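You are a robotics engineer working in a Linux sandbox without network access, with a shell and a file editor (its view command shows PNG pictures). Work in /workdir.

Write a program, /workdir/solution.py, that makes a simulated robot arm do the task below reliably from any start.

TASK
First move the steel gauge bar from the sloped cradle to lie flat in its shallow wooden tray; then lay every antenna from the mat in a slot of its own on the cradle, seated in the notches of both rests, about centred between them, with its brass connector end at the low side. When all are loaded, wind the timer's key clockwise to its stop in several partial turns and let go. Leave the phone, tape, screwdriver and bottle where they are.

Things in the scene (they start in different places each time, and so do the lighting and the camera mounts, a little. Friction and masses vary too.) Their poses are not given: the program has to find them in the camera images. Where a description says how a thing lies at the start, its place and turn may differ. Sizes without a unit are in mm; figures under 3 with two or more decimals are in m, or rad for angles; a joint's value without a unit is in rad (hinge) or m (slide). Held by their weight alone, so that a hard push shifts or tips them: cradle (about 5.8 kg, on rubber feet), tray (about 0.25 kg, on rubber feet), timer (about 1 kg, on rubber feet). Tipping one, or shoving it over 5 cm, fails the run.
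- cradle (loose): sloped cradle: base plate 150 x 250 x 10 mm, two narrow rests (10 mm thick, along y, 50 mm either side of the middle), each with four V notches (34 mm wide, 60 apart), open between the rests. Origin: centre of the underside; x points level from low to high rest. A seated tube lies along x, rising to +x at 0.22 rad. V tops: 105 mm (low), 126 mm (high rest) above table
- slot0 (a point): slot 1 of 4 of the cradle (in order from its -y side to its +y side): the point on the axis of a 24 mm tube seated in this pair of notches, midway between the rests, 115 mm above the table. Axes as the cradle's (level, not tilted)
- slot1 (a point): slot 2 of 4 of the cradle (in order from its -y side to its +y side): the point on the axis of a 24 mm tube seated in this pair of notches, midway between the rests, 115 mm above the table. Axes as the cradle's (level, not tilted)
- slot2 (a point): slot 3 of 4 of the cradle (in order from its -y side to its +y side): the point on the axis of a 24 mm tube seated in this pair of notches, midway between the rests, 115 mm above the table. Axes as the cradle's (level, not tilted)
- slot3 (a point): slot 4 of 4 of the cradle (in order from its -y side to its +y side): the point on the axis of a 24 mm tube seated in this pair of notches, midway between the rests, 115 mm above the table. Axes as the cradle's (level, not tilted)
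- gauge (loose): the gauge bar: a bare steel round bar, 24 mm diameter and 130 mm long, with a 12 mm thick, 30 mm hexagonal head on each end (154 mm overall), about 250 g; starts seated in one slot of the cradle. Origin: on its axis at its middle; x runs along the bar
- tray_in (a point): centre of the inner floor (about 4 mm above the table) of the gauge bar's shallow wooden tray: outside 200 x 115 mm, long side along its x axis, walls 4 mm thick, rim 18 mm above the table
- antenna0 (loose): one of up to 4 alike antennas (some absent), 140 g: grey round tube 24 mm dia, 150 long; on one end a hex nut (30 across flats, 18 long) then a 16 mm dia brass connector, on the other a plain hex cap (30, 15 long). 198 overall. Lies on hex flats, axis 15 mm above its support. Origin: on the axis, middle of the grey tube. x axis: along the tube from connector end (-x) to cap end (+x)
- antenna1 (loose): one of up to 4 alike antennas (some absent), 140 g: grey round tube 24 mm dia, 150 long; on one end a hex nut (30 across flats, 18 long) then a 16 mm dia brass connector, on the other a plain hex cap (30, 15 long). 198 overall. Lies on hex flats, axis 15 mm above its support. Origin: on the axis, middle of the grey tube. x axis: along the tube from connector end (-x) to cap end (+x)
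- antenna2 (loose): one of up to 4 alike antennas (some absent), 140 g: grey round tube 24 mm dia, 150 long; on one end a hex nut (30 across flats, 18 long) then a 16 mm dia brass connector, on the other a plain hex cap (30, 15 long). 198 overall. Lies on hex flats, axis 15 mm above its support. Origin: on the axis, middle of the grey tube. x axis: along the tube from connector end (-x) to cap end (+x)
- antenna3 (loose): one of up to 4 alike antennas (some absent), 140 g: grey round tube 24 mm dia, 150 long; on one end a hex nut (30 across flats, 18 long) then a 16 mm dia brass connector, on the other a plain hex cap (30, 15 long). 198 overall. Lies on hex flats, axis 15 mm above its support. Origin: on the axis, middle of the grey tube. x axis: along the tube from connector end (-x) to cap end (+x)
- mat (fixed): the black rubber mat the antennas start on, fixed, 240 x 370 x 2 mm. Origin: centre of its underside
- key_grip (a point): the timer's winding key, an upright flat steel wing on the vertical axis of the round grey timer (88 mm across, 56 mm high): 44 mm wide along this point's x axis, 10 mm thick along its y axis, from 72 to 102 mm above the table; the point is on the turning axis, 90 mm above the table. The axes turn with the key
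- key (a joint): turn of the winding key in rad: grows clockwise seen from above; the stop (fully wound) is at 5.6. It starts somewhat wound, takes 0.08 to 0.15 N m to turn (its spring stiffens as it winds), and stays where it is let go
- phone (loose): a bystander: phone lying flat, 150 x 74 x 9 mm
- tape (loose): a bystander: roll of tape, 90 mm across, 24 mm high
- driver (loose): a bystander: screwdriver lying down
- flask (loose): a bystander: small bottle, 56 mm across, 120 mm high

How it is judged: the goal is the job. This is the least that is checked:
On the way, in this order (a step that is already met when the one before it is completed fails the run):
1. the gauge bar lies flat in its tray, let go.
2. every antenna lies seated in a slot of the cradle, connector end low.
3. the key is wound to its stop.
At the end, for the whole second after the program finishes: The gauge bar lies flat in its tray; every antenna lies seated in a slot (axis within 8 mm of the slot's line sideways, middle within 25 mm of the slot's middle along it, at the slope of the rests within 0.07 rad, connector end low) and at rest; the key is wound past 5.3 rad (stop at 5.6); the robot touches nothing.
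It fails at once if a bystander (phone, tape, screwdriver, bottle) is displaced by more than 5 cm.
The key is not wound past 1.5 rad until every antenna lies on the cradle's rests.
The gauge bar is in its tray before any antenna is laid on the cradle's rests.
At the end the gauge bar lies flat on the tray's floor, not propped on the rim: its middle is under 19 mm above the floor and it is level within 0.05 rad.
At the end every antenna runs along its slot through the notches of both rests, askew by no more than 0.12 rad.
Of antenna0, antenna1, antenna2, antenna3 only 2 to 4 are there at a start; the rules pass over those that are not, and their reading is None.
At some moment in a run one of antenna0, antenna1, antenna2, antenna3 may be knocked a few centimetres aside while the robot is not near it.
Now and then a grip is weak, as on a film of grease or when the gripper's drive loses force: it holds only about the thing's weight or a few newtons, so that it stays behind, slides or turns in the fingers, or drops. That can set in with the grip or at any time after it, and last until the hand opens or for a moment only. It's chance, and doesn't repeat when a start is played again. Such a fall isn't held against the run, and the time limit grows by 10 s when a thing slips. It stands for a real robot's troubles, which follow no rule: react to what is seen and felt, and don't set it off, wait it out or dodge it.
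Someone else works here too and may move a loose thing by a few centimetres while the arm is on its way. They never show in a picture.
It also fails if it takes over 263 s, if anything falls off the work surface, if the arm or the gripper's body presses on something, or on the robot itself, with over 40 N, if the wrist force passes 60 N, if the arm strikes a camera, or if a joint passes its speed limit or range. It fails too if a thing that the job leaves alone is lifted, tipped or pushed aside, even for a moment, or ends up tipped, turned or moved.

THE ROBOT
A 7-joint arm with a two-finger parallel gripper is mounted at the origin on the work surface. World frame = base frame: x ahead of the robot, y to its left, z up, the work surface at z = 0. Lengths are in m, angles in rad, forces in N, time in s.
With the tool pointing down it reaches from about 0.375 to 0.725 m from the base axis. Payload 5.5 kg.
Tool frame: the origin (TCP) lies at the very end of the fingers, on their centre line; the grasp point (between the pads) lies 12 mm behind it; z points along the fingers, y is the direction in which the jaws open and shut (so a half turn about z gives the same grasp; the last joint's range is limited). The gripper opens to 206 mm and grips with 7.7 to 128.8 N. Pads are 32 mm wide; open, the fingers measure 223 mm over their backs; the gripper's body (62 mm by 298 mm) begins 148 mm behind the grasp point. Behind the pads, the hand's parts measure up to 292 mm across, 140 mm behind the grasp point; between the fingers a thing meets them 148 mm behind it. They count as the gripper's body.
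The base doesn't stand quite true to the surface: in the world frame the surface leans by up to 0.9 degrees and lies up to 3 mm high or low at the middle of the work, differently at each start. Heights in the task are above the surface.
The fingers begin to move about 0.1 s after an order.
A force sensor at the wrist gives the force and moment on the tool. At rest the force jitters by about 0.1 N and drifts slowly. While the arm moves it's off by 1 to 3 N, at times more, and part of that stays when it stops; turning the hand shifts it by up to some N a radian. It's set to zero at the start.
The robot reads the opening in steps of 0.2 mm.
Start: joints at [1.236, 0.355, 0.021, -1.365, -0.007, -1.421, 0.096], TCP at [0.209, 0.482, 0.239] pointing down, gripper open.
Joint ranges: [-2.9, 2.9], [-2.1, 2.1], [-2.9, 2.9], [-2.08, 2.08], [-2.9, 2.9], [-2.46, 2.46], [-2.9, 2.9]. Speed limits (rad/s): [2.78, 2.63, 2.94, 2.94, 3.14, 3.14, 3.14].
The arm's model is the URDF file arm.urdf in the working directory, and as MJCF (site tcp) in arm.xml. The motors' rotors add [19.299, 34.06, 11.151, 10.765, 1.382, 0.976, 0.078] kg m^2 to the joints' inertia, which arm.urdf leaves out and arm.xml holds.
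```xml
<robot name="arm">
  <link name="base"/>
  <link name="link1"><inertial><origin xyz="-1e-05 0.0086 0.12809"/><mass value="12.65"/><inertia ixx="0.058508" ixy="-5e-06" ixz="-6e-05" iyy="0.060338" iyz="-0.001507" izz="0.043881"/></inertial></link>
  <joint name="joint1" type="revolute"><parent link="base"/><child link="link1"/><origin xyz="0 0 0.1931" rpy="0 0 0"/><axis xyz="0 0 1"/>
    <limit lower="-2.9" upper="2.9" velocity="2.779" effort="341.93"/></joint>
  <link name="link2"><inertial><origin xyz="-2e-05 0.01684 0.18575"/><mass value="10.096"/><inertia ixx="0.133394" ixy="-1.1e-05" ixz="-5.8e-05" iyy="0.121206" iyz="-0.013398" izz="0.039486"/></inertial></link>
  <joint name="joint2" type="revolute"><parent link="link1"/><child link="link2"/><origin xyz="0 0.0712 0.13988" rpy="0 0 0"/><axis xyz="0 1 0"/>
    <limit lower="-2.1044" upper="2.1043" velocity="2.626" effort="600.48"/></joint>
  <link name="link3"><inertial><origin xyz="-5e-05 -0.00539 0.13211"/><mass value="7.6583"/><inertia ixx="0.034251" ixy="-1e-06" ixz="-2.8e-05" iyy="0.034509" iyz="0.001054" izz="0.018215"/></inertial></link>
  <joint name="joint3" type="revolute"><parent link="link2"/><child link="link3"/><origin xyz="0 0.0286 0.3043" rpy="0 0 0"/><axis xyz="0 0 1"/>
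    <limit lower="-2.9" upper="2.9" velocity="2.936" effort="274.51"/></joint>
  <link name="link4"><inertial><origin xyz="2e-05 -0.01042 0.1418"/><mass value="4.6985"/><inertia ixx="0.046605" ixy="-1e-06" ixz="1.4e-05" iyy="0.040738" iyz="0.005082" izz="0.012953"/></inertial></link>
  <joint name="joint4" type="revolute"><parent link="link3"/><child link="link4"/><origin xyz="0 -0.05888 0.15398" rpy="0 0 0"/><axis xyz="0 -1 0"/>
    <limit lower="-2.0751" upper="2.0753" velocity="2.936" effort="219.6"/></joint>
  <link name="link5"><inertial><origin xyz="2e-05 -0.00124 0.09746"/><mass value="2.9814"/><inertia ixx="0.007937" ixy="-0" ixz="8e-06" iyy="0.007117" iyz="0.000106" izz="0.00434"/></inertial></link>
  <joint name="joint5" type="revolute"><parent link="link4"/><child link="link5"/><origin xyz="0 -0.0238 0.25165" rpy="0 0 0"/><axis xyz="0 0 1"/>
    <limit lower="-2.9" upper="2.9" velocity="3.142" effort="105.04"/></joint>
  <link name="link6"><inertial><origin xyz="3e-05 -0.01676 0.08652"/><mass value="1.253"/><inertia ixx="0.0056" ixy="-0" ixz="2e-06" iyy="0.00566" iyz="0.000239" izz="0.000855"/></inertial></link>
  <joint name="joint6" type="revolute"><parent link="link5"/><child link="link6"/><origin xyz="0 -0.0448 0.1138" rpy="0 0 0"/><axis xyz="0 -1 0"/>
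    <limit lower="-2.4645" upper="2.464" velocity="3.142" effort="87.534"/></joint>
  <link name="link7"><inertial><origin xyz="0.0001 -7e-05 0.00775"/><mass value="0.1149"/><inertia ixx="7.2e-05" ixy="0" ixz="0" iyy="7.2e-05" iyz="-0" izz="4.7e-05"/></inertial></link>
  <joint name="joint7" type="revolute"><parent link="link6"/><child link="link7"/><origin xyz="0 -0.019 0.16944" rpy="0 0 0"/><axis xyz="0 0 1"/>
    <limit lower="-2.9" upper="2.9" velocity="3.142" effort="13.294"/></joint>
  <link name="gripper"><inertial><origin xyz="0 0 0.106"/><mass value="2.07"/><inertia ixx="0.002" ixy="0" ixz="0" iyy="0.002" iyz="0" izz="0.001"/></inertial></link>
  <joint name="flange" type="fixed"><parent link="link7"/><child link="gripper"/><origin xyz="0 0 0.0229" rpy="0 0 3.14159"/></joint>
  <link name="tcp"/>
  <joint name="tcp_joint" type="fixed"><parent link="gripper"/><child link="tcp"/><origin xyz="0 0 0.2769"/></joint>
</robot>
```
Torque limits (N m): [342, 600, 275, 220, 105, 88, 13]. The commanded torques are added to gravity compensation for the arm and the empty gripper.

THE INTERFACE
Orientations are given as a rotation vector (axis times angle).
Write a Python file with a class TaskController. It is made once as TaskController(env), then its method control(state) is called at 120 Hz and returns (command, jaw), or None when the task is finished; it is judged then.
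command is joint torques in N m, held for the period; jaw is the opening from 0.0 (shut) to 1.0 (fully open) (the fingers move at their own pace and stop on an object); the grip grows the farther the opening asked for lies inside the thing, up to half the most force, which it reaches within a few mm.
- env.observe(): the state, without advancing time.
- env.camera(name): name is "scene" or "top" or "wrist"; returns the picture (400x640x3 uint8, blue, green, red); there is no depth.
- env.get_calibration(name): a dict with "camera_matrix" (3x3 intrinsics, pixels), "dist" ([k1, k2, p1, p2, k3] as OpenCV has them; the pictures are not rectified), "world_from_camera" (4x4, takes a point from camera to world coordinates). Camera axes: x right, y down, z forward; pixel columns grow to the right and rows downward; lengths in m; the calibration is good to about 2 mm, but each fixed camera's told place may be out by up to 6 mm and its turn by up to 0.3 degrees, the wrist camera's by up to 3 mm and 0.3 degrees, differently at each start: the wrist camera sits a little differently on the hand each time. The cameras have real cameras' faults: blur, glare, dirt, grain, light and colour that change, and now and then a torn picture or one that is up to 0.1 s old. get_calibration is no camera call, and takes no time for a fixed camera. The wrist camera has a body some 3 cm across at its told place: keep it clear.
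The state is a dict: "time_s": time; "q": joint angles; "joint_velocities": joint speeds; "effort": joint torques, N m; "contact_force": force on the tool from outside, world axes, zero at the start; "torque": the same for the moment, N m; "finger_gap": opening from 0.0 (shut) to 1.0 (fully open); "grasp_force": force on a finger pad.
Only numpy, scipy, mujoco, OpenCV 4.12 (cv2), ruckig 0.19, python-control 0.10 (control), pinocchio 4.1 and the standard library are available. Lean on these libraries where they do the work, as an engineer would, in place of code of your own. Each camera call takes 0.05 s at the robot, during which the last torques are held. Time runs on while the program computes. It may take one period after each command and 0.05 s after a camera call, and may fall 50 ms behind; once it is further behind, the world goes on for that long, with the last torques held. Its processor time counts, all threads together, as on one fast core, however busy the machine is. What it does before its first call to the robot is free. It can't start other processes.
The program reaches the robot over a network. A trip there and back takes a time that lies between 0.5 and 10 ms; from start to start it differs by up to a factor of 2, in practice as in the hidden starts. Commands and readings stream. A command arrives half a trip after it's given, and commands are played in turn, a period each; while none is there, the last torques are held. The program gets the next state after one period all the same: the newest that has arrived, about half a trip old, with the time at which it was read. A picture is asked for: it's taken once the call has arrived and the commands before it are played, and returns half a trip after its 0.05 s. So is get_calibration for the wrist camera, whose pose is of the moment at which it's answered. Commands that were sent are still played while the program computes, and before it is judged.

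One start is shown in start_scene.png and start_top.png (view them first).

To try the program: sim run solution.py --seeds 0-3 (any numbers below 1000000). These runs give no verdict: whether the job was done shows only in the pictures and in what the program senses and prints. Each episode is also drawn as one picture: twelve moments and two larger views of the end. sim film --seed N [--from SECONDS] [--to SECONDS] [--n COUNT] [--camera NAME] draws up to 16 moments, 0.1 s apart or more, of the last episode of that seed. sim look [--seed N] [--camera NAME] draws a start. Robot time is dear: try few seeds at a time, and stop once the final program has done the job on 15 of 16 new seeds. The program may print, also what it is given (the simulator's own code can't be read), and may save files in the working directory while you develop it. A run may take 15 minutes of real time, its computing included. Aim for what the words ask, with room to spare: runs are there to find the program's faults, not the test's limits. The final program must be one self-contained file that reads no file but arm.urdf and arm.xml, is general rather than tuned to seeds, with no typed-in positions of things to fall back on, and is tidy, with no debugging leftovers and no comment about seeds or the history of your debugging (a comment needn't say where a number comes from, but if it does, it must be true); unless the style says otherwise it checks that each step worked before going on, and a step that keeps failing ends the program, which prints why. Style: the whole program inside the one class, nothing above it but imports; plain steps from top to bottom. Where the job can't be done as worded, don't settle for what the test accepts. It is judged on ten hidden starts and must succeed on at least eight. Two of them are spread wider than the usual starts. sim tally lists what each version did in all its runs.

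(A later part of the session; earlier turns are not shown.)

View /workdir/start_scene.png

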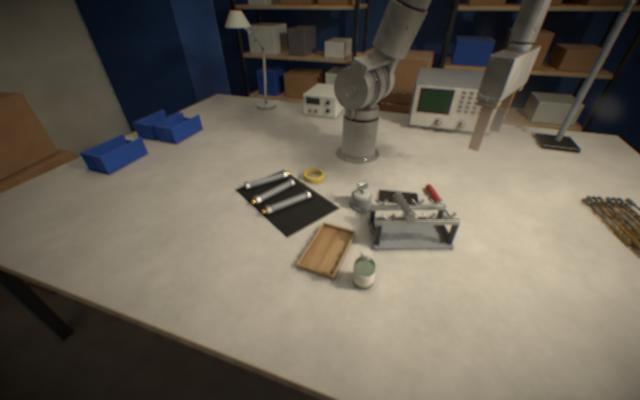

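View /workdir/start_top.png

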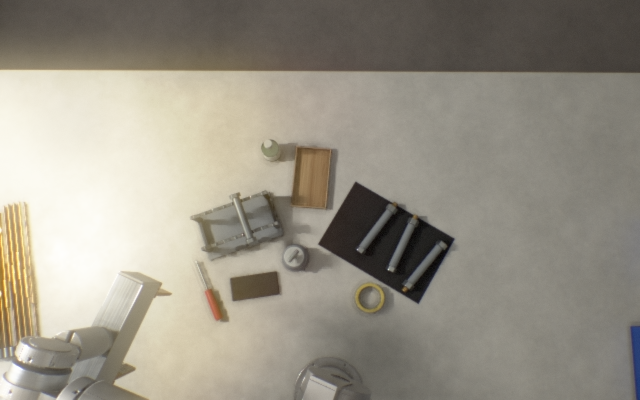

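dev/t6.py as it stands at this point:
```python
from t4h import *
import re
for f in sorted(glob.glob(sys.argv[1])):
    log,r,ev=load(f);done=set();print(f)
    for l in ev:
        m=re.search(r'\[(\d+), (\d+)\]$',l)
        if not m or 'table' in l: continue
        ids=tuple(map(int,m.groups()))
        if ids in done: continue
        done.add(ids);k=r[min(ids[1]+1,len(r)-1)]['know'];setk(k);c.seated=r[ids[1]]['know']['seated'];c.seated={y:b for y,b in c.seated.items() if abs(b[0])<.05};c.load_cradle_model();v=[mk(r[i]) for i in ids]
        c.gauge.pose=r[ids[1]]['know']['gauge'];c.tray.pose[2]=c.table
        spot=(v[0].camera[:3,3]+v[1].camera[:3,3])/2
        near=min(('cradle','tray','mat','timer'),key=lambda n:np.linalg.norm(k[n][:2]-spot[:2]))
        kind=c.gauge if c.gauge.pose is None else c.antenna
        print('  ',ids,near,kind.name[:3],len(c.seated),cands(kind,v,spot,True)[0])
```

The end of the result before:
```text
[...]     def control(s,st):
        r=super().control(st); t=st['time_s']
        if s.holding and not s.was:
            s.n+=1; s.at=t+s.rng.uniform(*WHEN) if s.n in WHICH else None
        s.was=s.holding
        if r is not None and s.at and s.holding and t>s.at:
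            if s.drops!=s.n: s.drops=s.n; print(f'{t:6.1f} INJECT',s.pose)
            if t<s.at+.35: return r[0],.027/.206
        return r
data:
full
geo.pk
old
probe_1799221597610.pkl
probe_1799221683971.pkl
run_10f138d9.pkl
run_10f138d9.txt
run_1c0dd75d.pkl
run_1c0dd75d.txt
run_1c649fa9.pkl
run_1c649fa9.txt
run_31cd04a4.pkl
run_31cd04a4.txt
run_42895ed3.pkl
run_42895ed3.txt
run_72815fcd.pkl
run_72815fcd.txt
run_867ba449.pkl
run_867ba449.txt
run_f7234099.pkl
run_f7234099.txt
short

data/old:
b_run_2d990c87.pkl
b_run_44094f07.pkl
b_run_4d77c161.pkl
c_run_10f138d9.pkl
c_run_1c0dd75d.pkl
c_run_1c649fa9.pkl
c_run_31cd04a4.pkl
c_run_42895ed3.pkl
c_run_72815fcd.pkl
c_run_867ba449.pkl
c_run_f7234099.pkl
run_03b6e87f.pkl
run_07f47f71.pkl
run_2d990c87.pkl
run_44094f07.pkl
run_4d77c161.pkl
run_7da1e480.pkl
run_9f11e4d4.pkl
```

```bash
cd /workdir && cat dev/t4h.py; (cd dev; true); python dev/t6.py 'data/old/c_run_*' > /tmp/before.txt 2>&1; cat /tmp/before.txt | cut -c1-200
```

```text
from off import *
import solution
def setk(k):
    for n in('cradle','tray','mat','timer','gauge'): getattr(c,n).pose=None if k[n] is None else k[n].copy()
    c.table=k['table'];c.seated={}
def cands(kind,v,spot,ah):
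    L=[]
    def spy(k,*a):
        x=T.fit_bar(c,k,*a)
        if k is kind:L.append(x)
        return x
    c.fit_bar=spy;b=c.find_bars(kind,v,spot,ah);seen=[]
    for p,s in sorted(L,key=lambda x:-x[1]):
        if not any(c.overlap(p,q) for q,_ in seen):seen.append((p,s))
    return ' '.join('%.2f%s(z%.0f p%.2f)'%(s,'*'*any(p is q for q,_ in b),1000*(p[2]-c.table),p[4]) for p,s in seen[:5]),b
data/old/c_run_10f138d9.pkl
   (4, 5) cradle gau 0 0.28*(z115 p0.23) 0.10(z70 p0.02) 0.08(z43 p-0.35) 0.07(z114 p-0.15) 0.07(z130 p-0.32)
   (10, 11) tray gau 0 0.32*(z23 p0.02) 0.20(z17 p-0.14) 0.10(z134 p-0.15) 0.08(z7 p-0.02) 0.03(z126 p-0.13)
   (12, 13) mat ant 0 0.59*(z22 p-0.01) 0.52*(z21 p0.00) 0.52*(z19 p0.02) 0.45*(z19 p-0.00) 0.15(z24 p0.04)
   (17, 18) cradle ant 0 0.43*(z112 p0.22) 0.09(z70 p-0.81) 0.06(z58 p0.78) 0.04(z107 p-0.13) 0.03(z122 p0.28)
   (19, 20) mat ant 1 0.52*(z20 p-0.02) 0.47*(z21 p0.01) 0.45*(z19 p-0.00) 0.16(z10 p0.00) 0.15(z26 p0.07)
   (24, 25) cradle ant 1 0.41*(z115 p0.23) 0.04(z13 p0.03) 0.04(z115 p0.23) 0.04(z118 p0.22) 0.03(z54 p0.76)
   (26, 27) mat ant 2 0.52*(z19 p0.02) 0.45*(z19 p-0.01) 0.15(z12 p0.04) 0.07(z11 p-0.20) 0.05(z17 p0.11)
   (31, 32) cradle ant 2 0.40*(z116 p0.23) 0.09(z19 p0.23) 0.04(z115 p0.22) 0.03(z24 p0.12) -0.02(z8 p-0.03)
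   (33, 34) mat ant 3 0.46*(z19 p-0.00) 0.11(z15 p0.11) 0.07(z7 p0.01) 0.05(z17 p0.08) 0.01(z85 p0.37)
   (38, 39) cradle ant 3 0.34*(z116 p0.22) 0.08(z30 p-0.33) 0.06(z77 p-0.59) 0.06(z14 p-0.10) 0.00(z20 p0.15)
   (40, 41) mat ant 4 0.09(z118 p0.45) 0.07(z119 p0.39) 0.06(z16 p0.13) 0.06(z8 p-0.06) 0.04(z78 p0.94)
   (42, 43) timer ant 4 0.09(z63 p-0.90) 0.09(z6 p0.03) 0.07(z1 p0.01) 0.05(z6 p-0.03) 0.04(z5 p-0.06)
   (48, 49) tray gau 4 0.32*(z23 p0.02) 0.09(z4 p0.01) 0.08(z8 p-0.02) 0.07(z102 p-0.05) 0.02(z69 p-0.04)
   (50, 51) cradle ant 4 0.07(z125 p-0.60) 0.06(z12 p-0.11) 0.03(z21 p0.11) 0.00(z21 p0.36) -0.01(z7 p-0.03)
data/old/c_run_1c0dd75d.pkl
   (4, 5) cradle gau 0 0.30*(z114 p0.23) 0.07(z78 p0.17) 0.07(z121 p0.05) 0.07(z122 p0.22) 0.06(z37 p0.52)
   (10, 11) tray gau 0 0.35*(z20 p0.01) 0.19*(z17 p-0.05) 0.12(z92 p1.38) 0.08(z74 p-0.45) 0.07(z80 p-0.01)
   (12, 13) mat ant 0 0.54*(z19 p0.01) 0.49*(z17 p0.01) 0.35*(z19 p-0.03) 0.13(z22 p0.20) 0.10(z41 p0.55)
   (17, 18) cradle ant 0 0.41*(z114 p0.21) 0.22(z64 p0.63) 0.07(z138 p0.13) 0.07(z73 p-0.55) 0.06(z133 p-0.09)
   (19, 20) mat ant 1 0.49*(z17 p0.02) 0.22(z19 p0.02) 0.12(z58 p0.27) 0.08(z41 p-0.13) 0.06(z29 p0.06)
   (24, 25) cradle ant 1 0.40*(z115 p0.22) 0.09(z47 p-0.59) 0.08(z91 p0.58) 0.08(z34 p-0.35) 0.06(z128 p0.04)
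   (26, 27) mat ant 2 0.35*(z18 p-0.00) 0.10(z10 p-0.02) 0.07(z14 p0.03) 0.06(z31 p-0.00) 0.05(z12 p-0.11)
   (31, 32) cradle ant 2 0.35*(z116 p0.21) 0.08(z133 p0.80) 0.06(z123 p0.19) 0.03(z24 p0.34) -0.02(z17 p0.25)
   (33, 34) mat ant 3 0.13(z102 p0.70) 0.08(z41 p-0.16) 0.07(z30 p-0.04) 0.05(z17 p-0.01) 0.04(z144 p0.77)
   (35, 36) timer ant 3 0.09(z55 p0.57) 0.08(z95 p0.57) 0.08(z73 p0.83) 0.07(z49 p0.34) 0.06(z16 p-0.08)
   (41, 42) tray gau 3 0.34*(z19 p0.01) 0.07(z80 p0.04) 0.04(z63 p-0.17) 0.02(z108 p0.11) 0.01(z-1 p-0.02)
   (43, 44) cradle ant 3 0.08(z77 p0.45) 0.06(z136 p0.08) 0.05(z22 p-0.11) 0.03(z22 p0.25) 0.02(z24 p0.37)
data/old/c_run_1c649fa9.pkl
   (4, 5) cradle gau 0 0.30*(z116 p0.22) 0.10(z60 p-0.22) 0.10(z45 p-0.45) 0.10(z11 p0.07) 0.08(z43 p-0.61)
   (9, 10) tray gau 0 0.36*(z23 p-0.02) 0.22(z13 p-0.14) 0.22(z20 p-0.04) 0.10(z86 p0.31) 0.07(z4 p-0.02)
   (11, 12) mat ant 0 0.54*(z20 p0.02) 0.50*(z20 p-0.03) 0.17(z12 p0.12) 0.17(z14 p0.01) 0.14(z8 p-0.04)
   (14, 15) timer ant 0 0.50*(z19 p-0.02) 0.50*(z19 p0.00) 0.14(z5 p-0.05) 0.13(z6 p-0.02) 0.05(z66 p-0.27)
   (19, 20) cradle ant 0 0.25*(z104 p0.17) 0.13(z91 p0.61) 0.11(z70 p1.07) 0.05(z131 p-0.14) 0.05(z118 p0.15)
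   (24, 25) cradle ant 0 0.37*(z114 p0.22) 0.13(z87 p0.66) 0.10(z69 p0.98) 0.07(z24 p-0.28) 0.06(z93 p0.03)
   (26, 27) mat ant 1 0.54*(z20 p0.01) 0.16(z39 p-0.54) 0.15(z13 p-0.09) 0.08(z22 p0.12) 0.01(z61 p0.19)
   (31, 32) cradle ant 1 0.39*(z115 p0.23) 0.06(z92 p-0.34) 0.05(z46 p-0.48) 0.04(z154 p0.14) 0.01(z6 p-0.09)
   (33, 34) mat ant 2 0.15(z13 p-0.10) 0.09(z19 p0.06) 0.08(z14 p0.09) 0.07(z97 p-0.14) 0.02(z108 p0.16)
   (35, 36) timer ant 2 0.11(z56 p0.79) 0.10(z55 p0.53) 0.08(z9 p-0.08) 0.06(z33 p-0.26) 0.06(z121 p0.59)
   (41, 42) tray gau 2 0.35*(z23 p-0.05) 0.11(z129 p-0.11) 0.09(z83 p-0.04) 0.04(z38 p0.04) 0.02(z131 p0.02)
   (43, 44) cradle ant 2 0.07(z55 p0.36) 0.07(z17 p-0.00) 0.07(z73 p-1.05) 0.06(z104 p0.79) 0.06(z8 p-0.00)
data/old/c_run_31cd04a4.pkl
   (4, 5) cradle gau 0 0.30*(z115 p0.21) 0.10(z90 p-0.27) 0.08(z62 p-0.82) 0.06(z78 p-0.44) 0.06(z123 p-0.52)
   (9, 10) tray gau 0 0.33*(z22 p0.02) 0.27(z21 p-0.02) 0.16(z98 p0.18) 0.10(z85 p-0.02) 0.09(z145 p0.85)
   (11, 12) mat ant 0 0.55*(z23 p0.01) 0.48*(z23 p0.01) 0.47*(z22 p-0.01) 0.15(z22 p-0.15) 0.13(z29 p0.03)
   (16, 17) cradle ant 0 0.43*(z114 p0.22) 0.12(z74 p-0.06) 0.12(z88 p0.31) 0.06(z106 p-0.19) 0.05(z103 p0.22)
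   (18, 19) mat ant 1 0.49*(z23 p-0.03) 0.48*(z21 p-0.00) 0.33(z13 p-0.10) 0.15(z16 p-0.14) 0.10(z13 p-0.10)
   (23, 24) cradle ant 1 0.39*(z115 p0.23) 0.10(z87 p0.48) 0.10(z86 p0.30) 0.06(z95 p0.02) 0.06(z68 p-0.51)
   (25, 26) mat ant 2 0.49*(z22 p-0.00) 0.14(z25 p-0.00) 0.13(z81 p-0.24) 0.11(z20 p-0.05) 0.01(z93 p0.23)
   (30, 31) cradle ant 2 0.34*(z116 p0.22) 0.06(z112 p0.18) 0.06(z93 p0.36) -0.09(z25 p0.50) -0.12(z8 p0.07)
   (32, 33) mat ant 3 0.11(z20 p0.03) 0.06(z47 p0.49) 0.05(z108 p-0.03) 0.03(z49 p0.26) 0.03(z16 p-0.13)
   (34, 35) timer ant 3 0.09(z15 p0.04) 0.08(z61 p0.74) 0.07(z3 p0.01) 0.07(z32 p-0.31) 0.06(z122 p0.67)
   (40, 41) tray gau 3 0.35*(z24 p-0.01) 0.07(z148 p-0.11) 0.03(z23 p-0.06) 0.03(z69 p0.16) 0.02(z74 p0.24)
   (42, 43) cradle ant 3 0.07(z111 p-0.79) 0.07(z64 p0.77) 0.07(z109 p-0.17) 0.05(z70 p-0.80) -0.00(z6 p-0.07)
data/old/c_run_42895ed3.pkl
   (4, 5) cradle gau 0 0.33*(z116 p0.21) 0.11(z75 p-0.38) 0.10(z78 p-0.30) 0.08(z72 p-0.89) 0.08(z72 p-0.72)
   (10, 11) tray gau 0 0.35*(z23 p0.00) 0.22(z21 p0.05) 0.18*(z87 p0.05) 0.18(z35 p-0.12) 0.10(z4 p0.00)
   (12, 13) mat ant 0 0.58*(z23 p-0.01) 0.55*(z20 p-0.00) 0.52*(z22 p-0.00) 0.11(z123 p0.68) 0.11(z12 p-0.04)
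   (17, 18) cradle ant 0 0.38*(z114 p0.20) 0.11(z12 p-0.08) 0.09(z66 p-0.01) 0.09(z40 p-0.27) 0.07(z16 p0.18)
   (19, 20) mat ant 1 0.51*(z22 p-0.01) 0.39*(z18 p0.02) 0.13(z1 p-0.01) 0.12(z61 p0.63) 0.11(z18 p0.02)
   (24, 25) cradle ant 1 0.38*(z116 p0.22) 0.11(z11 p-0.07) 0.05(z14 p0.16) 0.03(z114 p-0.37) 0.01(z101 p-0.15)
   (26, 27) mat ant 2 0.40*(z18 p0.02) 0.12(z1 p-0.02) 0.10(z59 p-0.88) 0.08(z102 p0.97) 0.07(z35 p0.39)
   (31, 32) cradle ant 2 0.35*(z115 p0.22) 0.11(z15 p-0.09) 0.05(z99 p0.10)
   (33, 34) mat ant 3 0.11(z13 p-0.06) 0.11(z106 p-0.39) 0.09(z14 p0.01) 0.09(z11 p-0.02) 0.07(z158 p0.38)
   (35, 36) timer ant 3 0.13(z15 p0.14) 0.10(z62 p0.49) 0.08(z69 p-0.70) 0.07(z5 p-0.01) 0.06(z4 p-0.00)
   (41, 42) tray gau 3 0.33*(z23 p-0.00) 0.11(z132 p0.05) 0.07(z29 p0.08) 0.03(z122 p0.59) 0.02(z29 p0.02)
   (43, 44) cradle ant 3 0.12(z13 p-0.12) 0.07(z101 p-0.18) 0.06(z35 p0.39) 0.04(z20 p0.02) 0.03(z108 p-0.01)
data/old/c_run_72815fcd.pkl
   (4, 5) cradle gau 0 0.29*(z114 p0.20) 0.11(z25 p0.20) 0.09(z18 p-0.09) 0.07(z140 p0.59) 0.04(z113 p0.21)
   (9, 10) tray gau 0 0.32*(z17 p-0.02) 0.24(z13 p-0.01) 0.08(z78 p0.01) 0.07(z118 p0.09) 0.03(z133 p-0.02)
   (11, 12) mat ant 0 0.53*(z15 p0.01) 0.52*(z17 p-0.01) 0.52*(z14 p0.03) 0.24(z49 p-0.31) 0.02(z80 p-0.34)
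   (16, 17) cradle ant 0 0.45*(z114 p0.20) 0.04(z136 p-0.36) 0.04(z98 p0.31) 0.03(z79 p0.03) 0.03(z16 p0.24)
   (18, 19) mat ant 1 0.52*(z14 p0.03) 0.51*(z17 p-0.00) 0.13(z8 p-0.06) 0.12(z16 p-0.04) 0.00(z118 p-0.21)
   (23, 24) cradle ant 1 0.47*(z115 p0.21) 0.08(z56 p0.55) 0.05(z102 p0.12) 0.03(z130 p-0.22) -0.04(z4 p0.01)
   (25, 26) mat ant 2 0.51*(z17 p0.00) 0.14(z10 p-0.01) 0.04(z20 p0.27) 0.00(z112 p0.40) 0.00(z108 p0.22)
   (30, 31) cradle ant 2 0.33*(z109 p0.14) -0.00(z2 p0.00) -0.04(z29 p0.37) -0.07(z44 p0.54) -0.10(z24 p-0.52)
   (32, 33) mat ant 3 0.04(z13 p-0.10) 0.03(z104 p0.75) 0.02(z93 p-1.05) 0.00(z116 p0.09) -0.02(z14 p0.27)
   (34, 35) timer ant 3 0.08(z53 p-0.48) 0.08(z60 p0.32) 0.07(z108 p0.34) 0.07(z10 p-0.01) 0.06(z57 p0.59)
   (40, 41) tray gau 3 0.31*(z17 p0.02) 0.12(z130 p0.20) 0.09(z78 p0.09) 0.06(z120 p0.86) 0.06(z46 p0.44)
   (42, 43) cradle ant 3 0.26*(z21 p0.17) 0.11(z69 p-0.00) 0.09(z119 p-0.47) 0.08(z85 p0.27) 0.01(z2 p-0.00)
data/old/c_run_867ba449.pkl
   (4, 5) cradle gau 0 0.29*(z113 p0.21) 0.12(z40 p-0.51) 0.12(z22 p0.15) 0.10(z79 p1.06) 0.10(z66 p-0.26)
   (9, 10) tray gau 0 0.34*(z16 p0.00) 0.09(z10 p-0.07) 0.07(z59 p-0.03) 0.07(z83 p-0.46) 0.07(z130 p-0.40)
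   (11, 12) mat ant 0 0.50*(z10 p0.01) 0.26*(z9 p0.01) 0.15(z119 p0.37) 0.12(z116 p-0.56) 0.09(z36 p0.46)
   (16, 17) cradle ant 0 0.37*(z114 p0.21) 0.13(z84 p1.10) 0.08(z37 p-0.13) 0.07(z29 p0.15) 0.06(z64 p-0.88)
   (18, 19) mat ant 1 0.51*(z10 p0.02) 0.09(z38 p0.37) 0.06(z11 p-0.06) 0.04(z1 p0.06) 0.03(z90 p0.12)
   (23, 24) cradle ant 1 0.38*(z114 p0.22) 0.09(z83 p0.98) 0.04(z90 p0.54) 0.04(z22 p0.12) 0.03(z115 p-0.16)
   (25, 26) mat ant 2 0.09(z145 p-0.64) 0.09(z32 p0.36) 0.07(z47 p0.56) 0.07(z22 p0.27) 0.04(z8 p-0.08)
   (27, 28) timer ant 2 0.09(z13 p0.11) 0.08(z71 p-0.33) 0.08(z40 p-0.43) 0.07(z64 p0.55) 0.06(z8 p0.10)
   (33, 34) tray gau 2 0.34*(z15 p0.00) 0.07(z127 p-0.39) 0.07(z106 p0.11) 0.05(z16 p-0.02) 0.05(z106 p-0.00)
   (35, 36) cradle ant 2 0.16(z116 p-0.47) 0.13(z85 p-0.01) 0.07(z63 p0.66) 0.04(z25 p0.21) 0.03(z101 p0.46)
data/old/c_run_f7234099.pkl
   (4, 5) cradle gau 0 0.30*(z114 p0.22) 0.10(z88 p-0.05) 0.08(z66 p-0.82) 0.07(z138 p0.08) 0.06(z127 p0.17)
   (10, 11) tray gau 0 0.28*(z19 p0.02) 0.13(z56 p0.18) 0.10(z86 p1.34) 0.09(z78 p-0.52) 0.09(z7 p0.04)
   (12, 13) mat ant 0 0.57*(z16 p0.02) 0.47*(z16 p-0.00) 0.33(z58 p0.16) 0.16(z21 p0.03) 0.11(z24 p0.05)
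   (17, 18) cradle ant 0 0.46*(z114 p0.21) 0.08(z83 p-0.06) 0.04(z12 p0.19) 0.02(z129 p-0.34) -0.00(z101 p0.30)
   (19, 20) mat ant 1 0.48*(z16 p0.00) 0.18(z9 p0.06) 0.05(z4 p0.03) 0.02(z-1 p0.03) 0.01(z102 p-0.19)
   (24, 25) cradle ant 1 0.46*(z115 p0.22) 0.06(z14 p-0.15) 0.05(z10 p-0.13) 0.03(z105 p-0.24) -0.10(z13 p-0.35)
   (26, 27) mat ant 2 0.06(z2 p-0.00) 0.06(z85 p0.03) 0.05(z5 p-0.02) 0.04(z21 p0.20) 0.04(z42 p0.57)
   (28, 29) timer ant 2 0.08(z75 p0.31) 0.07(z5 p-0.06) 0.04(z62 p-0.70) 0.04(z85 p-0.23) 0.04(z80 p0.62)
   (34, 35) tray gau 2 0.25*(z19 p-0.01) 0.08(z98 p-0.33) 0.04(z66 p-0.15) 0.04(z126 p0.17) 0.02(z90 p-0.03)
   (36, 37) cradle ant 2 0.09(z17 p0.17) 0.07(z110 p-0.84) 0.05(z55 p-0.60) 0.05(z58 p0.80) 0.05(z100 p-0.17)
```

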